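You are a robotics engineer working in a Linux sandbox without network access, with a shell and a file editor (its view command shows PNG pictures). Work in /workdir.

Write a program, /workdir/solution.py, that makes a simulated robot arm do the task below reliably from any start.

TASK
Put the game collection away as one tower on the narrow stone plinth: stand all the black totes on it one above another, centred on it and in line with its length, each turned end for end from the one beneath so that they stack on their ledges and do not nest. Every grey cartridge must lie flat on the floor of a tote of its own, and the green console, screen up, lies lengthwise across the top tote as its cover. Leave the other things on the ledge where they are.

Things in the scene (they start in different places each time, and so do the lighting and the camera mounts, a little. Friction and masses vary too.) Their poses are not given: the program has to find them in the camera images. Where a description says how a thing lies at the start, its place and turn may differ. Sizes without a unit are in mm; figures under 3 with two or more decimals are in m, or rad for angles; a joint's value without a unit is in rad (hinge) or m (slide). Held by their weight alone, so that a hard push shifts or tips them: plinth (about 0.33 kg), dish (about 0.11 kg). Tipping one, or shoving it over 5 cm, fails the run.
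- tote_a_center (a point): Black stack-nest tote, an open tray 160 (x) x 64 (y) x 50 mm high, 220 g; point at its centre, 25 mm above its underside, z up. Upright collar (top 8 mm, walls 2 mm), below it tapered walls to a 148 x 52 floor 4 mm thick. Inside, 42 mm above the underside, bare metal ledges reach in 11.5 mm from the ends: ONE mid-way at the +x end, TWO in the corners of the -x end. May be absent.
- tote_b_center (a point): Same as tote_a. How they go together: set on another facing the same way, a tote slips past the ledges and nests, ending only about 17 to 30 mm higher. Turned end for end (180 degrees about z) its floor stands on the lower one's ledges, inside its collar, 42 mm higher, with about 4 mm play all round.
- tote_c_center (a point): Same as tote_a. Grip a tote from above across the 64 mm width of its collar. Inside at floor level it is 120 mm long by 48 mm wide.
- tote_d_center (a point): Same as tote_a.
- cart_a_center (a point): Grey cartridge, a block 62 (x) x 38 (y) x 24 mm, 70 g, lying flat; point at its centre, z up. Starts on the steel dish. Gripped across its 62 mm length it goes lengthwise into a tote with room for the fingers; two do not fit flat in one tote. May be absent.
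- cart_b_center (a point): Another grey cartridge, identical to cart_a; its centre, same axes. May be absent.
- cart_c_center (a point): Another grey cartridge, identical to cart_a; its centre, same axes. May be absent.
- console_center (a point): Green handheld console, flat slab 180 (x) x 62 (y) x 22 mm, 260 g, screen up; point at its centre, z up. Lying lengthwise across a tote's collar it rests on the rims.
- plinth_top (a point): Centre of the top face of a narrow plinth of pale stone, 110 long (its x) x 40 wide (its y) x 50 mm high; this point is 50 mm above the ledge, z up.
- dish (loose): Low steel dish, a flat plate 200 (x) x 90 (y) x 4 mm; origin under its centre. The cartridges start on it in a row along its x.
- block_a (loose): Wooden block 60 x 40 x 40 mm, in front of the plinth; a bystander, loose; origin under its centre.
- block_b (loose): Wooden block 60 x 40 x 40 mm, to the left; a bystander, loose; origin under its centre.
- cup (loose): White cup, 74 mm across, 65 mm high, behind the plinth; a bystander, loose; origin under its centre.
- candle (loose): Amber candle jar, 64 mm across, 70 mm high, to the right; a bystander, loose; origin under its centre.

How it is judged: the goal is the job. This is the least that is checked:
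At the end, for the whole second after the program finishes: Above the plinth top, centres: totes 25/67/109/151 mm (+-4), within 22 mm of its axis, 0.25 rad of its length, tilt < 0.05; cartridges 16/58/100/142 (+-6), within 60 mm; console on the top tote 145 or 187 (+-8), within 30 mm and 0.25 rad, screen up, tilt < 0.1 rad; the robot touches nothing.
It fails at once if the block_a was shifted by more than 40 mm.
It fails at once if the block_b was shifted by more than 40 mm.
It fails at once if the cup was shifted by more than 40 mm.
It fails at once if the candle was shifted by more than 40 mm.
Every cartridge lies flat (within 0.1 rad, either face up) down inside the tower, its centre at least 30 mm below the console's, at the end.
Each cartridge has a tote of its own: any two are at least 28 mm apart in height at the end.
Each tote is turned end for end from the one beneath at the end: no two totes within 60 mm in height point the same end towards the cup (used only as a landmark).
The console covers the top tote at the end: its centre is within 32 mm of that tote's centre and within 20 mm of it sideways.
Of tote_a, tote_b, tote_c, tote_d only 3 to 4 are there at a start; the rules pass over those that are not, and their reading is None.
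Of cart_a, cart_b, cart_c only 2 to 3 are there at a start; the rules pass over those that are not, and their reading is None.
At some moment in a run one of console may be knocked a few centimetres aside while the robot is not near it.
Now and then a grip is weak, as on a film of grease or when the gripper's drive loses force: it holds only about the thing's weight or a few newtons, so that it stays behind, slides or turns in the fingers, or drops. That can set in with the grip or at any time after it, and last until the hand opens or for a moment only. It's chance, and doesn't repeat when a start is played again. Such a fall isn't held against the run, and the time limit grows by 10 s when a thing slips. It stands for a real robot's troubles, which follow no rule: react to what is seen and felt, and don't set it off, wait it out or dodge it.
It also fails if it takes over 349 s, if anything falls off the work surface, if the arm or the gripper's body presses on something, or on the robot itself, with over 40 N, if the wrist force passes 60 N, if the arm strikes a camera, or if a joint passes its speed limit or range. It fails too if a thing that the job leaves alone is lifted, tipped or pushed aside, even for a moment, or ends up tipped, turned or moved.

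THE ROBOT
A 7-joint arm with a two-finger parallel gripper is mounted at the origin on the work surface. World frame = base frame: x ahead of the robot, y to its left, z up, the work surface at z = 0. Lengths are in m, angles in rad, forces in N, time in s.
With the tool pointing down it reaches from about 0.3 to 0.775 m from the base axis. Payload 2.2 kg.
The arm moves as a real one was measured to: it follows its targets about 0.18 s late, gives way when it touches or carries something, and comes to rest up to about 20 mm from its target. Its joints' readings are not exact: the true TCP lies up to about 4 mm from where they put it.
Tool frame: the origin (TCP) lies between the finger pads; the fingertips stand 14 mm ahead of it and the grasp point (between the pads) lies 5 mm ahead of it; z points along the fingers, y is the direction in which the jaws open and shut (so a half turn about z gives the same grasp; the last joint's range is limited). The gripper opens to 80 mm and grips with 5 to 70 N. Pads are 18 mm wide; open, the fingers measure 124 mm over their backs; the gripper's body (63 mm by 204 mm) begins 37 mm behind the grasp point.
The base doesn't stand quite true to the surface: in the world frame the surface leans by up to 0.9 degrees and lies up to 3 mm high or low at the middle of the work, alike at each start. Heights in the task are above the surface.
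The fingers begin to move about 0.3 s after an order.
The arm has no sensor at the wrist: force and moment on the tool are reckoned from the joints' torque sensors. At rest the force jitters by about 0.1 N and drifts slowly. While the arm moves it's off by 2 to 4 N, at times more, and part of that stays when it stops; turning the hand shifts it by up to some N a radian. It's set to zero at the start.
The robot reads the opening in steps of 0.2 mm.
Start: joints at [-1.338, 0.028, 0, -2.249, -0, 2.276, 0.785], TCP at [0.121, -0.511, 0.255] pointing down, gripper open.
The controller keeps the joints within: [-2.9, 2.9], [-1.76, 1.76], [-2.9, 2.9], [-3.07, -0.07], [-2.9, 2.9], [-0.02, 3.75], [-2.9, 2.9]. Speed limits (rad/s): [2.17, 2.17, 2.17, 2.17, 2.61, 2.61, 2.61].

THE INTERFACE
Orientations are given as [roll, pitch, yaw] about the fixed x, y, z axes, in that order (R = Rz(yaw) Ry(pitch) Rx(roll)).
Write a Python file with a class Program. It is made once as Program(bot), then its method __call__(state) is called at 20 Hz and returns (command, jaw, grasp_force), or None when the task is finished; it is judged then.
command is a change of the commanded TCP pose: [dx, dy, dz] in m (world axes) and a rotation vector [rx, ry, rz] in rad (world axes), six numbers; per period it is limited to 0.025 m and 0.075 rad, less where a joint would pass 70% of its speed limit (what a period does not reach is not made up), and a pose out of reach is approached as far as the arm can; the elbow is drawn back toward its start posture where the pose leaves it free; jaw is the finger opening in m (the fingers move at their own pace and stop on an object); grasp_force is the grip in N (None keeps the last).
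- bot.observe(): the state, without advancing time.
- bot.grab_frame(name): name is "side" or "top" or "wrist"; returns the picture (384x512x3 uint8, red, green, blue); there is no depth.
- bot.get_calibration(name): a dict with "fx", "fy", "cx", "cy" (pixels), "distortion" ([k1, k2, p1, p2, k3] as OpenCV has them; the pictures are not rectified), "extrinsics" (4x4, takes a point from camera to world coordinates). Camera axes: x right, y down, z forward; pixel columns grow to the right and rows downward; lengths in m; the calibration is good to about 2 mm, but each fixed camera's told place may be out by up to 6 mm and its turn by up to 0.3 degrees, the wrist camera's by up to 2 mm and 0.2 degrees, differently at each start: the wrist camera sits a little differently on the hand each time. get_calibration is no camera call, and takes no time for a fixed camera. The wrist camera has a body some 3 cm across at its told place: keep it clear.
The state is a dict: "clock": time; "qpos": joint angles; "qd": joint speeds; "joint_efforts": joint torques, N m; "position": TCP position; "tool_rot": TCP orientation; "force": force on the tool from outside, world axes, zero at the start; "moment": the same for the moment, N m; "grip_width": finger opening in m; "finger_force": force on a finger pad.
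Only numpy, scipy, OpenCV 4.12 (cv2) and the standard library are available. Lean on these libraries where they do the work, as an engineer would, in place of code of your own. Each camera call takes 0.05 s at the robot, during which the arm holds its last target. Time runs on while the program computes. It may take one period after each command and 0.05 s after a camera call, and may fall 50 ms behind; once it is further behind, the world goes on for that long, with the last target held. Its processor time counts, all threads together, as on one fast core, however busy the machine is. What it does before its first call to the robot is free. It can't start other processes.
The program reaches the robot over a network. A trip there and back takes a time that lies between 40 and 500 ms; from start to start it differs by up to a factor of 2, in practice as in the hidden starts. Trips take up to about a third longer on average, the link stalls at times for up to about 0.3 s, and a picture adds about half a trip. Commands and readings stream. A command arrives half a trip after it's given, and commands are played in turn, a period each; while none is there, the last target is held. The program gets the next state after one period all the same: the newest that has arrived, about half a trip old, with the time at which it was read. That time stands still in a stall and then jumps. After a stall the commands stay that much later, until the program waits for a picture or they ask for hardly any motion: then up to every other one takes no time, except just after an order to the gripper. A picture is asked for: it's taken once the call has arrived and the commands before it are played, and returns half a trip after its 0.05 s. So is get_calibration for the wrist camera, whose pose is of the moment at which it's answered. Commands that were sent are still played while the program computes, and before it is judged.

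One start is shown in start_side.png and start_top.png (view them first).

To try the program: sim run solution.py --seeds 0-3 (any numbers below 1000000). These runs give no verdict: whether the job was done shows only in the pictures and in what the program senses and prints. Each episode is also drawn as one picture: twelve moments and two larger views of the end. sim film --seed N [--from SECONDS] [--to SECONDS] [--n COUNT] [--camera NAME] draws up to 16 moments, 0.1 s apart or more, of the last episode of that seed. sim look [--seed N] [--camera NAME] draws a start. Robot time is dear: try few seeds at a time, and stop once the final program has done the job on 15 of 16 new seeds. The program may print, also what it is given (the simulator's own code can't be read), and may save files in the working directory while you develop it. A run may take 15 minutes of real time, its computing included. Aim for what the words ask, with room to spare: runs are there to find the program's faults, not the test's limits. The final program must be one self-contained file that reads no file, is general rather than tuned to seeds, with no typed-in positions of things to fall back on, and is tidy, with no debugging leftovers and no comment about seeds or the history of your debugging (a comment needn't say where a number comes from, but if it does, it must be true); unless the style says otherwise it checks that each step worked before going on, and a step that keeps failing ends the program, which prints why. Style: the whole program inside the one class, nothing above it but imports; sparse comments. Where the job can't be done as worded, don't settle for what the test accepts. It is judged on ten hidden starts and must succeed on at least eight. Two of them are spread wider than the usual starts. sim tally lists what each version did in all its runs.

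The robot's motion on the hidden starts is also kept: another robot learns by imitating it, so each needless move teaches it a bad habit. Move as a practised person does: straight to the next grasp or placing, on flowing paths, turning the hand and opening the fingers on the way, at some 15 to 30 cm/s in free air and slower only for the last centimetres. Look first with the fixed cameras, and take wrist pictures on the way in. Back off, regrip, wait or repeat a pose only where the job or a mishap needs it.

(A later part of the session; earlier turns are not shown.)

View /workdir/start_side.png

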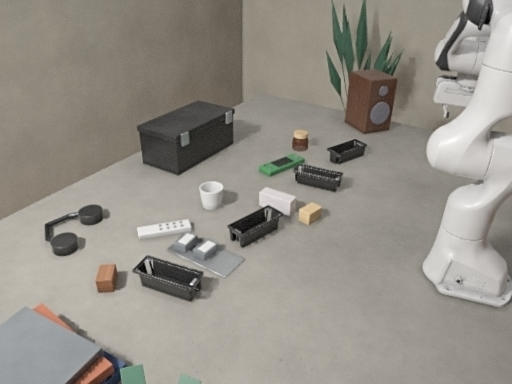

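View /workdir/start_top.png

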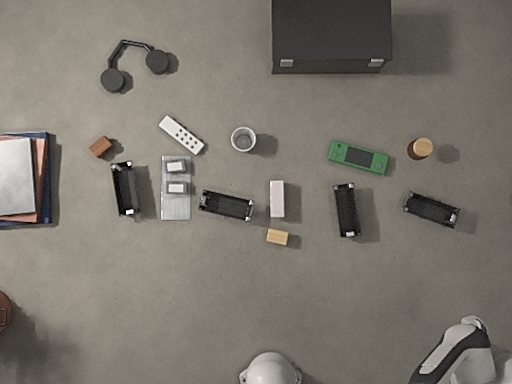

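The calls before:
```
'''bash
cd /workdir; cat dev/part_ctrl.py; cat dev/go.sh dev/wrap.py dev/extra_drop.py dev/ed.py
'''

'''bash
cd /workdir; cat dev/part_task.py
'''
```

```text

    # ---------------------------------------------------------------- servo

    def kinematics(self, q):
        """Tool pose, Jacobian and mass matrix."""
        T, axes, origins = np.eye(4), [], []
        for (a, d, sa), angle in zip(self.LINKS, q):
            c, s, ca = np.cos(angle), np.sin(angle), 1 - abs(sa)
            T = T @ np.array([[c, -s, 0, a], [s * ca, c * ca, -sa, -d * sa], [s * sa, c * sa, ca, d * ca], [0, 0, 0, 1]])
            axes.append(T[:3, 2])
            origins.append(T[:3, 3])
        T, origins = T @ self.pose(z=.2056, yaw=-np.pi / 4), np.array(origins)
        tool, elbow, wrist = (np.cross(axes, p - origins).T for p in (T[:3, 3], origins[3], origins[6] + .05 * axes[6]))
        elbow[:, 3:] = 0
        inertia = np.diag(self.INERTIA) + self.ELBOW_MASS * elbow.T @ elbow + self.WRIST_MASS * wrist.T @ wrist
        return T, np.vstack([tool, np.transpose(axes)]), inertia

    def read(self, state):
        """Take in a state; the links follow the joints' readings with some play."""
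        q = np.array(state["qpos"], float)
        self.links = q if self.links is None else np.clip(self.links, q - self.JOINT_PLAY, q + self.JOINT_PLAY)
        self.state, self.hand = state, self.kinematics(self.links + self.JOINT_OFFSET)[0]

    def coordinates(self, T):
        """A hand pose as x, y, z, yaw, pitch, roll, with the yaw unwrapped as the last joint has to reach it."""
        roll, pitch, yaw = Rotation.from_matrix(T[:3, :3]).as_euler("xyz")
        middle = np.arctan2(T[1, 3], T[0, 3]) + np.pi / 4
        return np.array([*T[:3, 3], middle + (yaw - middle + np.pi) % (2 * np.pi) - np.pi, pitch, roll % (2 * np.pi)])

    def start_servo(self, lag):
        self.q_model = self.q_ordered = np.array(self.state["qpos"], float)
        self.ordered = self.kinematics(self.q_model)[0]
        self.goal, self.velocity = self.coordinates(self.hand), np.zeros(6)
        self.friction_side, self.trim = np.zeros(7), np.zeros(6)
        self.now, self.lag, self.usual_lag = self.state["clock"], lag, lag
        self.history = [(self.now - 1, self.hand, np.zeros(6), False)]

    def update_trim(self):
        """Compare the newest reading with where the model was when the commands behind it were given."""
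        clock = self.state["clock"]
        times = np.array([h[0] for h in self.history])
        then = max(np.searchsorted(times, clock - self.lag, "right") - 1, 0)
        _, expected, speed, touching = self.history[then]
        miss = self.difference(expected, self.hand)
        pace = np.linalg.norm(speed[:3])
        if pace > .1:
            behind = miss[:3] @ speed[:3] / pace ** 2 + clock - self.lag - times[then]
            self.lag = np.clip(self.lag + .15 * np.clip(behind, -.15, .15), .05, 1.2)
        if not (touching or self.contact):
            nearby = np.abs([h[2] for h in self.history[max(then - 3, 0):then + 4]]).max(0)
            gain = .25 / (1 + (nearby / np.repeat([.015, .06], 3)) ** 2 + (pace / .12) ** 2)
            limit = np.repeat([.02, .08], 3)
            self.trim = np.clip(self.trim + gain * (miss - self.trim), -limit, limit)

    def tick(self, goal=None):
        """One period's command: the goal pose, plus the lead that overcomes the joints' inertia, damping, friction and load."""
        goal = self.goal if goal is None else goal
        speeding_up = (goal - self.goal - self.velocity)[[0, 1, 2, 5, 4, 3]] * [1, 1, 1, 0, 0, 1] / self.PERIOD ** 2
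        self.velocity, self.goal = goal - self.goal, goal
        self.now = max(self.now + self.PERIOD, self.state["clock"])
        self.update_trim()
        T, J, M = self.kinematics(self.q_model + self.JOINT_OFFSET)
        wanted = self.nudged(self.pose(*goal), self.trim)
        move = self.difference(wanted, T)
        K, D = (np.diag(joint) + J.T * tool @ J for joint, tool in (self.STIFFNESS, self.DAMPING))

        # The robot steers the elbow itself, so find the elbow motion that goes with its target.
        elbow = np.linalg.svd(J)[2][-1]
        elbow /= elbow[2]
        self.q_ordered = self.q_ordered - .018 * self.q_ordered[2] * elbow
        inverse = np.linalg.pinv(J)
        steps = inverse @ move + np.linspace(-.15, .15, 241)[:, None] ** 3 * 8 * elbow
        sides = np.clip(self.friction_side + steps / .0006, -1, 1)
        torques = (M @ inverse @ speeding_up + steps @ D / self.PERIOD + .9 * self.FRICTION * sides
                   - self.BIAS + self.load * J[2])
        targets = self.q_model + steps + np.linalg.solve(K, torques.T).T
        k = np.argmin(abs((targets - self.q_ordered) @ elbow))
        self.q_model, self.friction_side = self.q_model + steps[k], sides[k]
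        self.history = self.history[-40:] + [(self.now, wanted, move / self.PERIOD, self.contact)]

        command = self.difference(self.kinematics(targets[k])[0], self.ordered)
        T, J, _ = self.kinematics(self.q_ordered)
        inverse = np.linalg.pinv(J)
        command /= max(1, np.linalg.norm(command[:3]) / .024, np.linalg.norm(command[3:]) / .073,
                       (abs(inverse @ command) / self.JOINT_STEP).max())
        self.ordered = self.nudged(self.ordered, command)
        self.q_ordered = self.q_ordered + inverse @ self.difference(self.ordered, T)
        return command, self.jaw, self.GRIP_FORCE

    def wait(self, seconds):
        for _ in range(round(seconds / self.PERIOD)):
            yield self.tick()

    def catch_up(self, extra=0.):
        """Hold until the readings show the outcome of the commands given so far."""
        until = self.now + self.lag + extra
        while self.state["clock"] < until:
            yield self.tick()

    # ---------------------------------------------------------------- paths

    @staticmethod
    def rectangle(length, width, z, spacing=.016):
        xs, ys = (np.linspace(-a, a, int(2 * a / spacing) + 2) for a in (length, width))
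        return np.array([(x, y, z) for x in xs for y in ys if abs(x) == length or abs(y) == width])

    @staticmethod
    def finger_points(opening):
        return np.array([(x, side * (opening / 2 + y), z) for side in (-1, 1) for x in (-.01, .01)
                         for y, z in ((0, .014), (.012, .014), (.015, -.004), (.022, -.018), (.022, -.032), (0, -.032))])

    def hand_points(self, hands, opening, carried=None):
        """Points on the underside of fingers, gripper body, camera, wrist and load, for each of some hand poses."""
        local = np.vstack([self.finger_points(opening), self.BODY] + ([] if carried is None else [carried]))
        hands = np.asarray(hands)
        points = local @ hands[:, :3, :3].transpose(0, 2, 1) + hands[:, None, :3, 3]
        flange = hands[:, :3, 3] - .2056 * hands[:, :3, 2]
        outward = flange * [1, 1, 0] / np.hypot(*flange[:, :2].T)[:, None]
        sideways = np.cross([0, 0, 1], outward)
        wrist = [flange - back * outward + side * sideways + [0, 0, up]
                 for back, up in ((.05, -.06), (.1, -.06), (.15, -.04), (.19, 0)) for side in (-.1, -.05, 0, .05, .1)]
        return np.concatenate([points, np.stack(wrist, 1)], 1)

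    def carried_points(self):
        return None if self.held is None else self.apply(self.in_hand, self.rectangle(*self.SIZE[self.held.kind][:2], 0))

    def obstacles(self, *left_out):
        return [t for t in self.things if t is not self.held and t not in left_out]

    def profile(self, seconds, ramp=11):
        """Progress per period of a move that would take `seconds` at full speed, with smooth ends."""
        speed = np.convolve(np.ones(max(1, round(seconds / self.PERIOD))), np.hanning(ramp + 2)[1:-1])
        return np.cumsum(speed) / speed.sum()

    def level_path(self, a, b):
        """The sideways and turning part of a move, and the least height the hand needs at each period of it."""
        across = (b - a) * [1, 1, 0, 1, 1, 1]
        swing = np.arctan2(b[1], b[0]) - np.arctan2(a[1], a[0])
        length = np.hypot(*across[:2])
        share = self.profile(max(length / self.SPEED, np.linalg.norm(across[3:]) / self.TURN_RATE,
                                 abs(across[3] - swing) / 1.5), 13 if length > .02 else 9)
        level = a + share[:, None] * across
        radius = np.hypot(*level[:, :2].T)
        bulge = max(0, min(.34, radius[0], radius[-1]) - radius.min())  # keeps clear of the base
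        level[:, :2] *= (1 + bulge * 4 * share * (1 - share) / radius)[:, None]

        opening = max(self.jaw, self.state["grip_width"])
        points = self.hand_points([self.pose(*c) for c in level], opening, self.carried_points())
        sideways, above = self.gaps(points, self.solids(self.obstacles()))
        ends = sideways[[0, -1]]
        margin = np.where(ends > 0, np.minimum(.7 * ends, .025), .025).min(0)
        floor = self.on_table(*b[:2])[2, 3] + .03 - points[..., 2].min(1)
        need = a[2] + np.maximum(np.where(sideways < margin, .02 - above, -1).max((1, 2)), floor)
        extent = length + .1 * np.linalg.norm(across[3:])
        need[(share * extent < .002) | ((1 - share) * extent < .002)] = -1
        return level, need

    @staticmethod
    def glide(need, peak, most):
        """The climb, out of `most`, that can be spread evenly over the way up to the highest point."""
        periods = np.argmax(np.r_[need > peak - .006, True])
        u = np.clip(np.arange(1, len(need) + 1) / max(periods, 1), 0, 1)
        done = u * u * (3 - 2 * u)
        return done * min(most, .005 * periods * (periods > 20), ((peak - need - .001) / (1.001 - done)).min())

    def plan_path(self, target, creep):
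        """Rise, cross and descend, overlapped as far as the things beneath allow; the last `creep` metres go slowly."""
        a, b = self.goal, self.coordinates(target)
        level, need = self.level_path(a, b)
        peak = max(a[2], b[2] + creep, need.max() + .003)
        up, down = self.glide(need, peak, peak - a[2]), self.glide(need[::-1], peak, peak - b[2] - creep)[::-1]
        level[:, 2] += up + down - down[0]
        need -= level[:, 2]
        lift = peak - a[2] - up[-1]
        drop = level[-1, 2] + lift - b[2] - creep
        rise, fall = (self.profile(d / .22, 13 if d > .003 else 3) for d in (lift, drop))
        slow, slow_after = self.profile(creep / .035, 5 if creep else 1), max(len(fall) - 7, 0)

        at = lambda curve, t: np.interp(t, np.arange(-1, len(curve)), np.r_[0, curve])
        height = lambda t, sink: lift * at(rise, t) - drop * at(fall, t - sink) - creep * at(slow, t - sink - slow_after)
        t = np.arange(len(level))
        set_off = next(k for k in range(len(rise) + 1) if (lift * at(rise, t + k) >= need).all())
        end = set_off + len(level)
        sink = next(k for k in range(max(0, end - len(fall)), end + 1) if (height(t + set_off, k) >= need).all())
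        t = np.arange(max(len(rise), end, sink + len(fall), sink + slow_after + len(slow)))
        path = np.vstack([a, level])[np.clip(t - set_off + 1, 0, len(level))]
        path[:, 2] += height(t, sink)
        return path

    def travel(self, target, creep=0., touch=0., jaw=None, close=False):
        """Move the hand to a pose, expecting contact over the last `touch` metres.

        The fingers are set to `jaw` once clear of the start, or told to `close` so that they start moving on arrival."""
        path = self.plan_path(target, creep)
        start, force, pressing, weak = self.goal, self.state["force"][2], 0, 0
        for k, goal in enumerate(path):
            if goal[2] - start[2] > .02 or np.hypot(*(goal - start)[:2]) > .02:
                self.contact, self.jaw = False, self.jaw if jaw is None else jaw
            if touch and np.linalg.norm((goal - path[-1])[:3]) < touch:
                self.contact = True
            if close and k >= len(path) - 4:
                self.contact, self.jaw = True, 0.
            yield self.tick(goal)
            self.check_grip()
            pressing = pressing + 1 if self.state["force"][2] - force > 15 else 0
            if pressing > 2:
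                raise self.Mishap("the hand ran into something")
            weak = weak + 1 if self.held and not touch and self.state["finger_force"] < .4 * self.GRIP_FORCE else 0
            if weak > 10 and len(path) - k > 20:
                raise self.Mishap(f"the grip on the {self.held.kind} has gone weak")

    def dropped(self):
        return self.held and self.state["grip_width"] < self.held_width - .008

    def check_grip(self):
        if self.dropped():
            raise self.Mishap(f"the {self.held.kind} slipped out of the fingers")

    def brake(self):
        velocity = self.velocity
        for share in np.linspace(1, 0, 8)[1:]:
            yield self.tick(self.goal + share * velocity * [1, 1, velocity[2] > 0, 1, 1, 1])
#!/bin/bash
cd /workdir; cat dev/part_head.py dev/part_vision.py dev/part_ctrl.py dev/part_task.py > solution.py; cat solution.py dev/wrap.py $EXTRA > trial.py
for s in "$@"; do echo $s; done | xargs -P4 -I{} sh -c 'sed "s/data\/run_%s.pkl.%s.tag/data\/run_{}.pkl'"'"'/" trial.py > /workdir/dev/trial_{}.py; sim run dev/trial_{}.py --seeds {} > /tmp/out_{}.txt 2>&1'
for s in "$@"; do cat /tmp/out_$s.txt | grep -v '^1 run'; done; rm -f dev/trial_*.py


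Base = Program
import pickle, time, os, traceback
class Program(Base):
    def __init__(s, bot):
        s.L=[]; s.V=[]; s.EV=[]; super().__init__(bot)
    def say(s,*a):
        t=' '.join(str(x) for x in a); s.EV.append('%.1f '%s.state['clock']+t)
    def fmt(s,T):
        if T is None: return 'None'
        e=Rotation.from_matrix(T[:3,:3]).as_euler('xyz'); return '[%.1f %.1f %.1f | %.3f %.3f %.3f]'%(*T[:3,3]*1e3,*e)
    def __call__(s,st):
        try: r=super().__call__(st)
        except Exception: print(traceback.format_exc()[-1200:]); r=None
        if r is None:
            pickle.dump((s.L,s.V,s.EV),open('data/run_%s.pkl'%s.tag,'wb'))
        else: s.L.append((st,s.now,s.goal.copy(),s.trim.copy(),s.lag,r[0],r[1],s.load,s.contact))
        return r
    def make_view(s,image,cal,cam):
        v=super().make_view(image,cal,cam); s.V.append(dict(im=image,cal=cal,cam=cam,t=s.state['clock'],fits=[],state=s.state)); v.rec=s.V[-1]
        if len(s.V)==1: s.tag='%d'%(abs(cam[0,3]*1e6+cam[1,3]*1e7)//100)
        return v
    def fit(s,view,kind,start,spread,windows=(5,3,3,2)):
        T,a=super().fit(view,kind,start,spread,windows); view.rec['fits'].append((kind,start,T,a,spread)); view.rec['usable']=view.usable.copy(); return T,a
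    def locate(s,view,kind,guess,*a,**k):
        n=len(view.rec['fits']);t=time.process_time();T=super().locate(view,kind,guess,*a,**k)
        s.say(' locate',kind,'pic',len(s.V)-1,s.fmt(T),'d',None if T is None else np.round(s.difference(T,guess)[:3]*1e3,1),['%.2f'%f[3] for f in view.rec['fits'][n:n+8]],'%.2fs'%(time.process_time()-t),'' if T is None or kind not in('tote','cartridge') else 'ev %.2f'%s.end_evidence(view,kind,T)); return T
    def measure_in_hand(s,view):
        a=s.in_hand
        try: super().measure_in_hand(view)
        finally: s.say(' inhand pic',len(s.V)-1,s.fmt(s.in_hand),'d',np.round(s.difference(s.in_hand,a)*1e3,1),len(view.rec['fits']),['%.2f'%f[3] for f in view.rec['fits'][:8]])
    def next_job(s):
        t=time.process_time();j=super().next_job(); s.say('JOB',j and j[0],'%.2fs'%(time.process_time()-t),'lag %.2f'%s.lag,'table',np.round(s.table,4)); return j
    def release(s,o):
        s.say(' release err',np.round(s.difference(s.hand,s.pose(*s.goal))*1e3,1),'F',np.round(s.state['force'],1)); yield from super().release(o)
    def pick(s,*a):
        r=yield from super().pick(*a)
        if r: s.say(' picked err',np.round(s.difference(s.hand,s.pose(*s.goal))*1e3,1),'w %.1f'%(s.state['grip_width']*1e3),'f %.0f'%s.state['finger_force'],'open',s.opening,s.fmt(s.in_hand))
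        return r
    def recover(s,*a):
        s.say('MISHAP w %.1f f %.0f'%(s.state['grip_width']*1e3,s.state['finger_force']),s.fmt(s.hand)); yield from super().recover(*a)
    def add_to_tower(s,th,c):
        v,rel=yield from super().add_to_tower(th,c); d=(th.T-rel)[:3,3]*1e3; r=th.T[:2,3]/np.hypot(*th.T[:2,3])
        s.say(' LOOKBIAS rad %.1f tan %.1f z %.1f'%(d[:2]@r,r[0]*d[1]-r[1]*d[0],d[2]),'plinth',s.fmt(s.plinth.T),s.plinth.rough); return v,rel
Mid=Program
class Program(Mid):
    n=0;plan=None;opened=0;rng=None;drops=0
    def __call__(s,st):
        r=super().__call__(st)
        if r is None: return r
        if s.rng is None: s.rng=np.random.default_rng(int(s.tag))
        if s.held is None: s.n=0;s.plan=None
        else:
            if s.n==0 and s.drops<3 and s.rng.random()<.45: s.plan=s.rng.integers(16,62)
            s.n+=1
            if s.n==s.plan: s.opened=3;s.drops+=1;s.w=s.held_width+.003;s.say('MISHAP injected',s.held.kind,s.fmt(s.pose(*s.goal)))
        if s.opened: s.opened-=1;return r[0],s.w,r[2]
        return r
def ed(part,*pairs):
    f=f'/workdir/dev/part_{part}.py';s=open(f).read()
    for a,b in zip(pairs[::2],pairs[1::2]):
        assert s.count(a)==1,(s.count(a),a)
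        s=s.replace(a,b)
    open(f,'w').write(s)
def between(part,a,b,new):
    f=f'/workdir/dev/part_{part}.py';s=open(f).read();i=s.index(a);j=s.index(b,i) if b else len(s)
    open(f,'w').write(s[:i]+new+s[j:])
```

```text

    # ---------------------------------------------------------------- looking

    def top_view(self):
        calibration = self.bot.get_calibration("top")
        camera = np.array(calibration["extrinsics"], float)
        camera[:2, 3] += self.top_error
        return self.make_view(self.bot.grab_frame("top"), calibration, camera)

    def wrist_view(self):
        yield from self.wait(.15)
        image = self.bot.grab_frame("wrist")
        self.read(self.bot.observe())
        # Waiting for a picture makes up whatever delay stalls of the link have added.
        self.lag = self.usual_lag = self.usual_lag + .4 * min(self.lag - self.usual_lag, .05)
        self.check_grip()
        view = self.make_view(image, self.wrist_calibration, self.hand @ self.mount)
        for finger in np.split(self.finger_points(self.state["grip_width"]), 2):
            self.mask(view, self.apply(self.hand, finger))
        return view

    def mask(self, view, points):
        hull = cv2.convexHull(self.project(view, points).clip(-3000, 3000).astype(np.int32))
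        cv2.fillConvexPoly(view.usable, hull, 0)
        cv2.polylines(view.usable, [hull], True, 0, 14)

    def locate(self, view, kind, guess, reach, turn=.15, heights=(0.,), others=()):
        """A thing's pose from a wrist picture, or None if it is not near the guess."""
        cell, angle = {"tote": (.001 if reach < .05 else .0015, .04), "cartridge": (.0015, .1)}.get(kind, (.002, .1))
        turns = np.linspace(-turn, turn, 2 * round(turn / angle) + 1)
        offset = self.pose(y=self.OUTLINES[kind][0][2])
        windows = (5, 5, 5) if kind == "tote" else (5, 3, 3, 2)
        best, most = None, .45 if kind == "tote" else .58
        for height in heights:
            around = self.nudged(guess, [0, 0, height, 0, 0, 0])
            matches = self.search(view, kind, around @ offset, reach, turns, cell, 2 + 2 * (reach > .1))
            for start in [T @ np.linalg.inv(offset) for _, T in matches] + [around]:
                for lean in (.01, .2):
                    T, agreed = self.fit(view, kind, start, (.01, .01, .006, lean, lean, .1), windows)
                    agreed -= (.2 if len(heights) > 1 else .27) * (lean > .1)
                    if kind == "tote" and abs(self.end_evidence(view, kind, T)) < .5:
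                        agreed -= .2
                    if agreed > most and all(np.linalg.norm((T - other.T)[:3, 3]) > .014 for other in others):
                        best, most = T, agreed
                    if most > .72:
                        return self.oriented(view, kind, best)
        return None if best is None else self.oriented(view, kind, best)

    def remeasure(self, view, thing):
        """Update a thing's pose from a wrist picture, and with it the table and the top camera's error."""
        others = [t for t in self.things if t.kind == thing.kind and t is not thing]
        if thing.lost:
            heights = [0., .025, .05]
            if self.distance(thing.T, self.plinth.T) < .15:
                heights += [self.height(t.T) + .046 for t in self.tower[-1:]]
            T = self.locate(view, thing.kind, thing.T, .11, np.pi / 2, heights, others)
        else:
            reach, turn = (.07, .6) if thing.kind == "console" else (.024, .15)
            T = self.locate(view, thing.kind, thing.T, reach, turn, others=others)
        if T is None:
            thing.lost = True
            raise self.Mishap(f"a {thing.kind} is not where it was expected")
        if thing.rough and not thing.lost and thing.kind != "console":
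            self.note_table(T, .004 * (thing.kind == "cartridge"))
            self.top_samples += 1
            shift = (T - thing.T)[:2, 3] / self.top_samples
            self.top_error += shift
            for other in self.things:
                if other.rough:
                    other.T = self.on_table(*(other.T[:2, 3] + shift), self.heading(other.T), .004 * (other.kind == "cartridge"))
        thing.T, thing.rough, thing.lost = T, False, False

    def measure_in_hand(self, view):
        """Where the held thing really is in the fingers; it may have slid down or swung about the pads."""
        kind, pads = self.held.kind, self.pose(z=.005)
        spread = (.004, .004, .004, .02, .02, .02) if kind == "cartridge" else (.004, .001, .002, .01, .02, .01)
        slips = itertools.product((0, *np.outer(np.arange(1, 8) * .08, (-1, 1)).ravel()), (0, .004, .008, .012), (0, -.004, .004))
        best, most = None, .45
        for swing, slide, shift in sorted(slips, key=lambda s: abs(s[0]) + 20 * s[1] + abs(s[2])):
            slipped = pads @ self.pose(shift, 0, slide, pitch=swing) @ np.linalg.inv(pads) @ self.in_hand
            T, agreed = self.fit(view, kind, self.hand @ slipped, spread, (10, 8, 4))
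            agreed -= .1 * (swing != 0 or slide != 0)
            if agreed > most:
                best, most = T, agreed
            if most > .78 or most > .62 and (swing or slide):
                break
        if best is None:
            raise self.Mishap(f"the {kind} does not sit properly in the fingers")
        best = self.oriented(view, kind, best) if kind == "cartridge" else best
        length, width, top = self.SIZE[kind]
        self.mask(view, self.apply(best, list(itertools.product((-length, length), (-width, width), (0, top)))))
        self.in_hand = np.linalg.inv(self.hand) @ best
        if kind == "cartridge" and not self.mount_checked:
            # The jaws hold it centred, so what seems off centre is the camera's own offset.
            self.mount[1, 3] -= self.in_hand[1, 3]
            self.mount_checked = True

    def check_contents(self, view, tote):
        """Put a tote's cartridge back among the loose things unless it is seen lying flat on the tote's floor."""
        if tote.cartridge is None:
            return
        cartridge, floor = tote.cartridge, tote.T @ self.pose(z=self.TOTE_FLOOR)
        T = self.locate(view, "cartridge", floor, .036, .3, (0., .012))
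        if T is not None and self.lies_in(tote, T):
            return
        body = self.locate(view, "cartridge body", floor, .036, .3)
        if body is not None and self.lies_in(tote, body):
            return
        cartridge.T, cartridge.lost, tote.cartridge = floor if T is None else T, T is None, None
        self.things.append(cartridge)
        raise self.Mishap("a cartridge does not lie flat in its tote")

    # ---------------------------------------------------------------- planning

    def of_kind(self, kind):
        return [t for t in self.things if t.kind == kind and t not in self.tower]

    def put_away(self, kind):
        return sum(t.kind == kind for t in self.tower + [t.cartridge for t in self.things if t.cartridge])

    def tower_at(self, totes):
        """The tower as it will stand when it has this many totes."""
        return [self.Thing("tote", self.plinth.T @ self.pose(z=.05 + self.STACK_PITCH * (totes - 1)))] * (totes > 0)

    def room(self, hand, opening, things):
        """Least distance of the hand from some things, less a margin for the tall ones; negative if it can't get there."""
        c = self.coordinates(hand)
        already_there = np.hypot(*(c - self.goal)[:2]) < .1 and abs(c[3] - self.goal[3]) < .4
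        if abs(c[3] - np.arctan2(c[1], c[0]) - np.pi / 4) > (2.8 if already_there else 2.62):
            return -1.
        solids = self.solids(things)
        sideways, above = self.gaps(self.hand_points([hand], opening), solids)
        tall = solids[:, 6] - self.on_table(*hand[:2, 3])[2, 3]
        return (np.maximum(sideways, above) - np.interp(tall, [.057, .062, .08, .1], [0, .003, .003, .01])).min()

    def grip_pose(self, kind, turn, shift=0., lift=0.):
        """The hand in a thing's frame."""
        return self.pose(yaw=turn) @ self.pose(shift, 0, self.GRIP_HEIGHT[kind] + lift + .005, roll=np.pi)

    def choose_grip(self, thing, turns=None, level=0, near=None, T=None):
        """The plainest grip that leaves room for the hand beside a tower of `level` totes, or else the least cramped."""
        kind, T = thing.kind, thing.T if T is None else T
        turns = turns or ((-np.pi / 2, np.pi / 2) if kind == "cartridge" else (0., np.pi))
        shifts = {"tote": (0, .012, -.012, .024, -.024), "cartridge": (0, .006, -.006),
                  "console": (0, .012, -.012, .025, -.025, .04, -.04, .055, -.055, .07, -.07)}[kind]
        lifts = (0, .003) if kind == "cartridge" else (0,)
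        near = self.goal[3] if near is None else near
        around = [t for t in self.obstacles(thing) if kind != "cartridge" or not self.contains(t, T)] + self.tower_at(level)
        best = None
        for turn in turns:
            width = 2 * self.SIZE[kind][int(abs(np.sin(turn)) < .5)]
            turning = abs(self.coordinates(T @ self.grip_pose(kind, turn))[3] - near)
            for shift, lift, play in itertools.product(shifts, lifts, (.016, .009)):
                cost = .3 * turning + 15 * abs(shift) + 60 * lift + 15 * (.016 - play)
                if best is None or cost < best.cost:
                    G = self.grip_pose(kind, turn, shift, lift)
                    room = self.room(T @ G, width + play, around)
                    cost += 150 * max(0, .005 - room) + 5 * (room < -.002)
                    if best is None or cost < best.cost:
                        best = SimpleNamespace(cost=cost, room=room, G=G, turn=turn, shift=shift, width=width,
                                               opening=width + play, blocked=room < -.002)
        return best

    def contains(self, tote, T):
        x, y, z = self.apply(np.linalg.inv(tote.T), T[:3, 3])
        return tote.kind == "tote" and abs(x) < .06 and abs(y) < .02 and z < .045

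    def lies_in(self, tote, T):
        return self.contains(tote, T) and -.009 < (T - tote.T)[2, 3] - self.TOTE_FLOOR < .006 and self.tilt(T, tote.T) < .12

    def tower_heading(self):
        """The hand's yaw at the tower, the same for every tote so that the wrist camera's errors cancel."""
        bearing = np.arctan2(self.plinth.T[1, 3], self.plinth.T[0, 3]) + .5
        return bearing + (self.heading(self.plinth.T) - bearing + np.pi / 2) % np.pi - np.pi / 2

    def next_turn(self):
        """How the hand must be turned on the next tote to set it end for end on the tower."""
        return np.pi * (np.cos(self.heading(self.tower[-1].T) - self.tower_heading()) > 0)

    def loading_pose(self, tote, level=0, near=None):
        """(room, hand pose) for setting a cartridge into a tote."""
        around = [t for t in self.obstacles(tote) if t.kind != "cartridge"] + self.tower_at(level)
        options = []
        for turn, along in itertools.product((-np.pi / 2, np.pi / 2), (0, -.008, .008)):
            hand = tote.T @ self.pose(along, 0, self.TOTE_FLOOR) @ self.grip_pose("cartridge", turn)
            room = self.room(hand, .07, around)
            turning = sum(abs(self.coordinates(hand)[3] - yaw) for yaw in near or ())
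            options.append((.1 * turning + 30 * abs(along) + 300 * max(0, .003 - room), room, hand))
        return min(options, key=lambda o: o[0])[1:]

    def plan_order(self):
        """The loose totes in their quickest stacking order, each with its grip."""
        totes, cartridges, level = self.of_kind("tote"), self.of_kind("cartridge"), len(self.tower)
        grips = {}
        best = None
        for first, order in itertools.product([self.next_turn()] if self.tower else (0., np.pi), itertools.permutations(totes)):
            plan, cost, here, to_load = [], 0., self.pose(*self.goal), len(cartridges)
            for k, tote in enumerate(order):
                key = tote, (first + k * np.pi) % (2 * np.pi), level + k
                if key not in grips:
                    grips[key] = self.choose_grip(tote, key[1:2], key[2], self.tower_heading())
                if to_load and not tote.cartridge:
                    cost += self.distance(here, cartridges[0].T)
                    here, to_load = cartridges[0].T, to_load - 1
                cost += self.distance(here, tote.T) + min(grips[key].cost, 8) + 20 * (k == 0 and grips[key].room < -.5)
                cost -= 10 * (k == 0 and self.height(tote.T) > .02)
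                here = self.plinth.T
                plan.append((tote, grips[key]))
            if best is None or cost < best[0]:
                best = cost, plan
        return best[1]

    def free_spot(self, thing, grip_in_thing):
        """The nearest clear place on the table from which a thing can be taken whatever the tower's height."""
        level = len(self.tower) + len(self.of_kind("tote"))
        others = self.obstacles(thing)
        solids = self.solids(others + [self.dish])
        solids[:len(others), 5] += [.04 * (t.kind == "console") for t in others]  # it may have been knocked aside
        footprint = self.rectangle(*self.SIZE[thing.kind][:2], 0)
        here = self.pose(*self.goal) @ np.linalg.inv(grip_in_thing)
        places = [(np.hypot(x - here[0, 3], y - here[1, 3]) + .08 * abs(turn), x, y, self.heading(here) + turn)
                  for x in np.arange(.26, .66, .025) for y in np.arange(-.5, .51, .025) for turn in (0, -.8, .8, -1.6, 1.6)
                  if .36 < np.hypot(x, y) < .68]
        for _, x, y, yaw in sorted(places):
            if self.gaps(np.array([x, y, 0]), solids)[0].min() < self.SIZE[thing.kind][1] + .03:
                continue
            T = self.on_table(x, y, yaw)
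            if self.gaps(self.apply(T, footprint), solids)[0].min() < .03 or self.room(T @ grip_in_thing, .08, others) < .005:
                continue
            turns = {"tote": (0., np.pi), "console": (0.,), "cartridge": (np.pi / 2,)}[thing.kind]
            rooms = [self.room(T @ self.grip_pose(thing.kind, turn), .08, others + self.tower_at(level)) for turn in turns]
            if thing.kind == "tote":
                rooms.append(self.room(T @ self.grip_pose("cartridge", np.pi / 2), .08, others + self.tower_at(level)) + .01)
            if min(rooms) > (.025 if thing.kind == "console" else .012):
                return T
        raise self.Mishap(f"there is no free place for a {thing.kind}")

    def next_job(self):
        """The next step as (name, generator), or None when the tower is complete."""
        totes, cartridges, consoles = (self.of_kind(kind) for kind in ("tote", "cartridge", "console"))
        level = len(self.tower)
        for thing in self.things:
            if thing.lost:
                return f"finding a {thing.kind}", self.find_again(thing)
        if self.tower_in_doubt and self.tower:
            return "checking the tower", self.look_at_tower()
        if not consoles:
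            return None
        console = consoles[0]
        if not totes and not cartridges:
            return "covering the tower", self.cover(console)
        if self.console_in_the_way(console, level + len(totes)):
            return "moving the console clear", self.move_aside(console)
        plan = self.plan_order() if totes else []
< truncated lines 255-267 >
...        self.distance(c.T, self.pose(*self.goal))))
                if grips[cartridge].blocked:
                    return "moving a cartridge clear", self.move_aside(cartridge, (0., np.pi))
                if not fit_now:
                    return "moving a tote clear", self.move_aside(next(t for t in empty if t not in self.tower))
                return "loading a cartridge", self.load_cartridge(cartridge, fit_now[0], dict(plan).get(fit_now[0]))

        for tote, grip in plan:
            if grip.room < -.5 or grip.blocked and self.choose_grip(tote).room > grip.room + .003:
                return "moving a tote clear", self.move_aside(tote)
        return "stacking a tote", self.stack(plan[0][0], plan[0][1].turn)

    def console_in_the_way(self, console, level):
        """True if the finished tower would leave no good grip on the console, while there is one now."""
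        totes = self.of_kind("tote")
        things, self.things = self.things, [t for t in self.things if t not in totes and t.kind != "cartridge"]
        free, later = (self.choose_grip(console, level=n, near=self.tower_heading()) for n in (0, level))
        self.things = things
        cramped = later.room < min(free.room, .005) - .002 or abs(later.shift) > max(abs(free.shift), .045)
        return cramped and not self.choose_grip(console).blocked

    # ---------------------------------------------------------------- handling

    def hover(self, hand, opening, height=.095):
        """A viewpoint above a hand pose, high enough to clear whatever stands there."""
        c = self.coordinates(hand)
        T = self.pose(c[0], c[1], c[2] + height, c[3], 0, np.pi)
        sideways, above = self.gaps(self.hand_points([T], opening, self.carried_points()), self.solids(self.obstacles()))
        T[2, 3] += np.where(sideways < .003, .02 - above, 0).max(initial=0)
        return T

    def pick(self, thing, turns=None):
        grip = self.choose_grip(thing, turns)
        for _ in range(3):
            viewpoint = self.hover(thing.T @ grip.G @ self.pose(x=max(0, -.012 - grip.shift)), grip.opening)
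            yield from self.travel(viewpoint, jaw=grip.opening)
            view = yield from self.wrist_view()
            before = thing.T
            self.remeasure(view, thing)
            if thing.kind == "tote":
                self.check_contents(view, thing)
                if before[:3, 0] @ thing.T[:3, 0] < 0:
                    return False
            grip = self.choose_grip(thing, turns)
            if abs(self.coordinates(thing.T @ grip.G)[3] - self.goal[3]) < .8:
                break
        if grip.room < -.008 or self.tilt(thing.T, np.eye(4)) > .6:
            raise self.Mishap(f"the hand cannot get at a {thing.kind}")
        if self.tilt(thing.T, self.on_table(0, 0)) < .06:
            thing.T = self.on_table(*thing.T[:2, 3], self.heading(thing.T), self.height(thing.T))
        self.jaw = self.opening = grip.opening
        yield from self.travel(thing.T @ grip.G, creep=.012, close=True)
        deadline = self.now + self.lag + 2
        while self.now < deadline and not (self.state["finger_force"] > 5 and abs(self.state["grip_width"] - grip.width) < .002):
            yield self.tick()
        if abs(self.state["grip_width"] - grip.width) > .004:
            raise self.Mishap(f"the fingers did not close squarely on a {thing.kind}")

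        # The jaws centre the thing and square it up; along them it stays where it was.
        x, _, z = (np.linalg.inv(self.hand) @ thing.T)[:3, 3]
        self.in_hand = np.linalg.inv(grip.G)
        self.in_hand[[0, 2], 3] = x, z
        self.held, self.held_width = thing, grip.width
        self.load = self.WEIGHT[thing.kind] + self.WEIGHT["cartridge"] * bool(thing.cartridge)
        return True

    def holding_at(self, T, height=0.):
        """The hand pose that puts the held thing at a pose, or that much above it."""
        return self.nudged(T, [0, 0, height, 0, 0, 0]) @ np.linalg.inv(self.in_hand)

    def set_down(self, T, creep, opening=.08, tolerance=.007):
        """Lower the held thing onto its seat, make sure that it got there, and let go."""
        for _ in range(3):
            yield from self.travel(self.holding_at(T, -.0015), creep=creep, touch=.008)
            yield from self.catch_up(.05)
            self.check_grip()
            if (self.hand @ self.in_hand)[2, 3] - T[2, 3] < tolerance:
                yield from self.release(opening)
                return
            yield from self.travel(self.holding_at(T, .025))
            self.measure_in_hand((yield from self.wrist_view()))
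        raise self.Mishap(f"the {self.held.kind} would not go down onto its seat")

    def release(self, opening):
        thing, self.held = self.held, None
        thing.T = self.hand @ self.in_hand
        self.jaw, self.load = opening, 0.
        yield from self.wait(.4)

    def load_cartridge(self, cartridge, tote, tote_grip):
        yield from self.pick(cartridge)
        near = [self.goal[3]] + ([self.coordinates(tote.T @ tote_grip.G)[3]] if tote_grip else [])
        yield from self.travel(self.hover(self.loading_pose(tote, near=near)[1] @ self.pose(x=-.045), .062, .11))
        view = yield from self.wrist_view()
        self.measure_in_hand(view)
        self.remeasure(view, tote)
        hand = self.loading_pose(tote, near=[self.goal[3]])[1]
        turn = np.pi / 2 * np.sign(self.in_hand[1, 0])
        seat = self.on_table(*hand[:2, 3], self.heading(hand) - turn, self.height(tote.T) + self.TOTE_FLOOR)
        yield from self.set_down(seat, .025, .071)
        self.things.remove(cartridge)
        tote.cartridge = cartridge
        if tote in self.tower:
            yield from self.look_at_tower()

    def seat_on_tower(self, kind, like):
        """A tote's or the console's pose on the top tote or the plinth, pointing the nearer way to the heading `like`."""
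        base = self.tower[-1].T if self.tower else self.plinth.T
        heading = self.heading(base) + np.pi * (np.cos(self.heading(base) - like) < 0)
        height = self.STACK_PITCH if self.tower and kind == "tote" else .05
        to_axis = (self.plinth.T - base)[:2, 3]
        centre = base[:2, 3] + to_axis * min(1, .001 / max(np.hypot(*to_axis), 1e-6))
        return self.on_table(*centre, heading, self.height(base)) @ self.pose(z=height)

    def held_seat(self):
        return self.seat_on_tower(self.held.kind, self.tower_heading() + np.pi * (self.in_hand[0, 0] < 0))

    def in_place(self, thing):
        """Whether a tote or the console stands as the tower's next storey."""
        seat = self.seat_on_tower(thing.kind, self.heading(thing.T))
        if thing.kind == "tote" and self.tower and thing.T[:3, 0] @ self.tower[-1].T[:3, 0] > 0:
            return False
        if thing.kind == "console" and self.of_kind("tote"):
            return False
        return (abs((thing.T - seat)[2, 3]) < .005 and self.tilt(thing.T, seat) < .04
                and self.distance(thing.T, seat) < .009 and thing.T[:3, 0] @ seat[:3, 0] > np.cos(.08))

    def stack(self, tote, turn):
        if not (yield from self.pick(tote, (turn,))):
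            return
        seat = self.held_seat()
        if self.tower:
            yield from self.travel(self.holding_at(seat, .03))
            self.measure_in_hand((yield from self.wrist_view()))
        else:
            # The tote hides what is beneath it, so the plinth is looked at from the side it is approached from.
            side = np.sign((tote.T - seat)[:3, 3] @ seat[:3, 1])
            yield from self.travel(self.holding_at(seat @ self.pose(y=.112 * side), .06))
            view = yield from self.wrist_view()
            self.measure_in_hand(view)
            T, agreed = self.fit(view, "plinth", self.plinth.T, (.005, .005, .001, .005, .005, .05), (12, 6, 3, 2))
            if agreed > .55:
                self.plinth.T, self.plinth.rough = T, False
        view, released = yield from self.add_to_tower(tote, .018)
        if self.distance(tote.T, released) < .006:
            # The next tote meets this one midway between the heights of these two measurements.
            tote.T[:3, 3] = (tote.T + released)[:3, 3] / 2
        self.check_contents(view, tote)

    def cover(self, console):
        if self.distance(console.T, self.hand) > .1:
            # It may have been knocked aside since the first look.
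            for seen in self.find_all(self.top_view(), "console", 1, []):
                console.T = seen.T
            self.read(self.bot.observe())
        yield from self.pick(console)
        yield from self.travel(self.holding_at(self.held_seat(), .025))
        self.measure_in_hand((yield from self.wrist_view()))
        yield from self.add_to_tower(console, .012)

    def add_to_tower(self, thing, creep):
        yield from self.set_down(self.held_seat(), creep, tolerance=.0055 if self.tower and thing.kind == "tote" else .008)
        released = thing.T
        yield from self.travel(self.hover(self.pose(*self.goal), .08))
        view = yield from self.wrist_view()
        self.remeasure(view, thing)
        if not self.in_place(thing):
            raise self.Mishap(f"the {thing.kind} does not sit properly on the tower")
        self.tower.append(thing)
        return view, released

    def look_at_tower(self):
        top = self.tower[-1]
        yield from self.travel(self.hover(self.pose(*top.T[:3, 3], self.tower_heading()) @ self.grip_pose("tote", 0.), .08), jaw=.08)
        view = yield from self.wrist_view()
        self.tower_in_doubt = False
        self.tower.pop()
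        self.remeasure(view, top)
        if not self.in_place(top):
            raise self.Mishap("the top of the tower has shifted")
        self.tower.append(top)
        self.check_contents(view, top)

    def move_aside(self, thing, turns=None):
        if (yield from self.pick(thing, turns)):
            yield from self.put_aside()

    def put_aside(self):
        spot = self.free_spot(self.held, np.linalg.inv(self.in_hand))
        yield from self.set_down(spot, .012, self.opening)

    # ---------------------------------------------------------------- recovery

    def find_again(self, thing):
        """Look for a thing from above where it was lost; failing that, swing aside and use the top camera."""
        if thing.looked_for:
            if thing.rough and len(self.of_kind(thing.kind)) + self.put_away(thing.kind) > self.FEWEST[thing.kind]:
                print(f"What looked like a {thing.kind} from afar is not there.")
                self.things.remove(thing)
                return
            yield from self.find_from_top(thing)
        thing.looked_for = True
        bearing = np.arctan2(thing.T[1, 3], thing.T[0, 3])
        above = self.pose(*thing.T[:3, 3], np.clip(self.goal[3], bearing - 1.6, bearing + 3.2), 0, np.pi)
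        near_tower = self.tower and self.distance(thing.T, self.plinth.T) < .15
        rise = max(.19, self.height(self.tower[-1].T) + .2 if near_tower else 0)
        yield from self.travel(self.hover(above, .08, rise), jaw=.08)
        view = yield from self.wrist_view()
        self.remeasure(view, thing)
        thing.looked_for = False
        if thing.kind == "cartridge":
            for tote in self.of_kind("tote") + self.tower[-1:]:
                if not tote.cartridge and self.lies_in(tote, thing.T):
                    tote.cartridge = thing
                    self.things.remove(thing)
        elif self.in_place(thing):
            self.tower.append(thing)
            self.tower_in_doubt = False
            self.check_contents(view, thing)

    def find_from_top(self, thing):
        bearing = np.arctan2(thing.T[1, 3], thing.T[0, 3])
        bearing -= np.sign(bearing) * 1.1
        yield from self.travel(self.pose(.45 * np.cos(bearing), .45 * np.sin(bearing), .3, bearing, 0, np.pi), jaw=.08)
        others = [t for t in self.things if t is not thing and not t.lost]
        found = self.find_all(self.top_view(), thing.kind, 3, others)
        self.read(self.bot.observe())
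        if not found:
            raise self.Mishap(f"a {thing.kind} is nowhere to be seen")
        thing.T = min(found, key=lambda t: self.distance(t.T, thing.T)).T

    def recover(self):
        """Stop, and leave the hand empty and open."""
        for _ in range(3):
            thing, fallen = self.held, self.held and self.hand @ self.in_hand
            yield from self.brake()
            if self.dropped():
                self.held, self.load = None, 0.
                if self.distance(fallen, thing.T) > .015:
                    thing.T, thing.lost = self.on_table(*fallen[:2, 3], self.heading(fallen)), True
                    self.tower_in_doubt |= self.distance(fallen, self.plinth.T) < .18
            if not self.held:
                break
            try:
                yield from self.put_aside()
            except self.Mishap as mishap:
                print(f"While putting it down: {mishap}.")
                if not self.dropped() and self.height(self.hand @ self.in_hand) < .04:
                    yield from self.release(self.opening)
                    thing.lost = True
        if not self.held and self.jaw == 0:
            self.jaw = self.opening
            if self.state["finger_force"] > 1:
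                yield from self.wait(.4)

    def run(self):
        self.wrist_calibration = self.bot.get_calibration("wrist")
        self.read(self.bot.observe())
        self.mount = np.linalg.inv(self.pose(*self.state["position"], *self.state["tool_rot"][::-1])) @ self.wrist_calibration["extrinsics"]
        before = self.state["clock"]
        view = self.top_view()
        lag = (self.bot.observe()["clock"] - before) / 1.5 + .1
        self.things = self.find_things(view)
        if not all(len(self.of_kind(kind)) >= n for kind, n in self.FEWEST.items()):
            print("Giving up: the top camera does not show the plinth, the console, three totes and two cartridges.")
            return
        self.plinth = self.of_kind("plinth")[0]
        self.dish = self.dish_under(self.of_kind("cartridge"))
        self.read(self.bot.observe())
        self.start_servo(lag)

        tries, fewest_left = 0, len(self.things)
        while tries < 9:
            left = len(self.things) - len(self.tower)
            tries, fewest_left = tries + 1 if left >= fewest_left else 0, min(left, fewest_left)
            name = "planning"
            try:
                if self.held:
                    raise self.Mishap(f"the {self.held.kind} could not be put down")
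                job = self.next_job()
                if job is None:
                    print("The tower is complete.")
                    return
                name, steps = job
                yield from steps
            except self.Mishap as mishap:
                print(f"While {name}: {mishap}.")
                yield from self.recover()
        print(f"Giving up: {name} keeps failing.")
```

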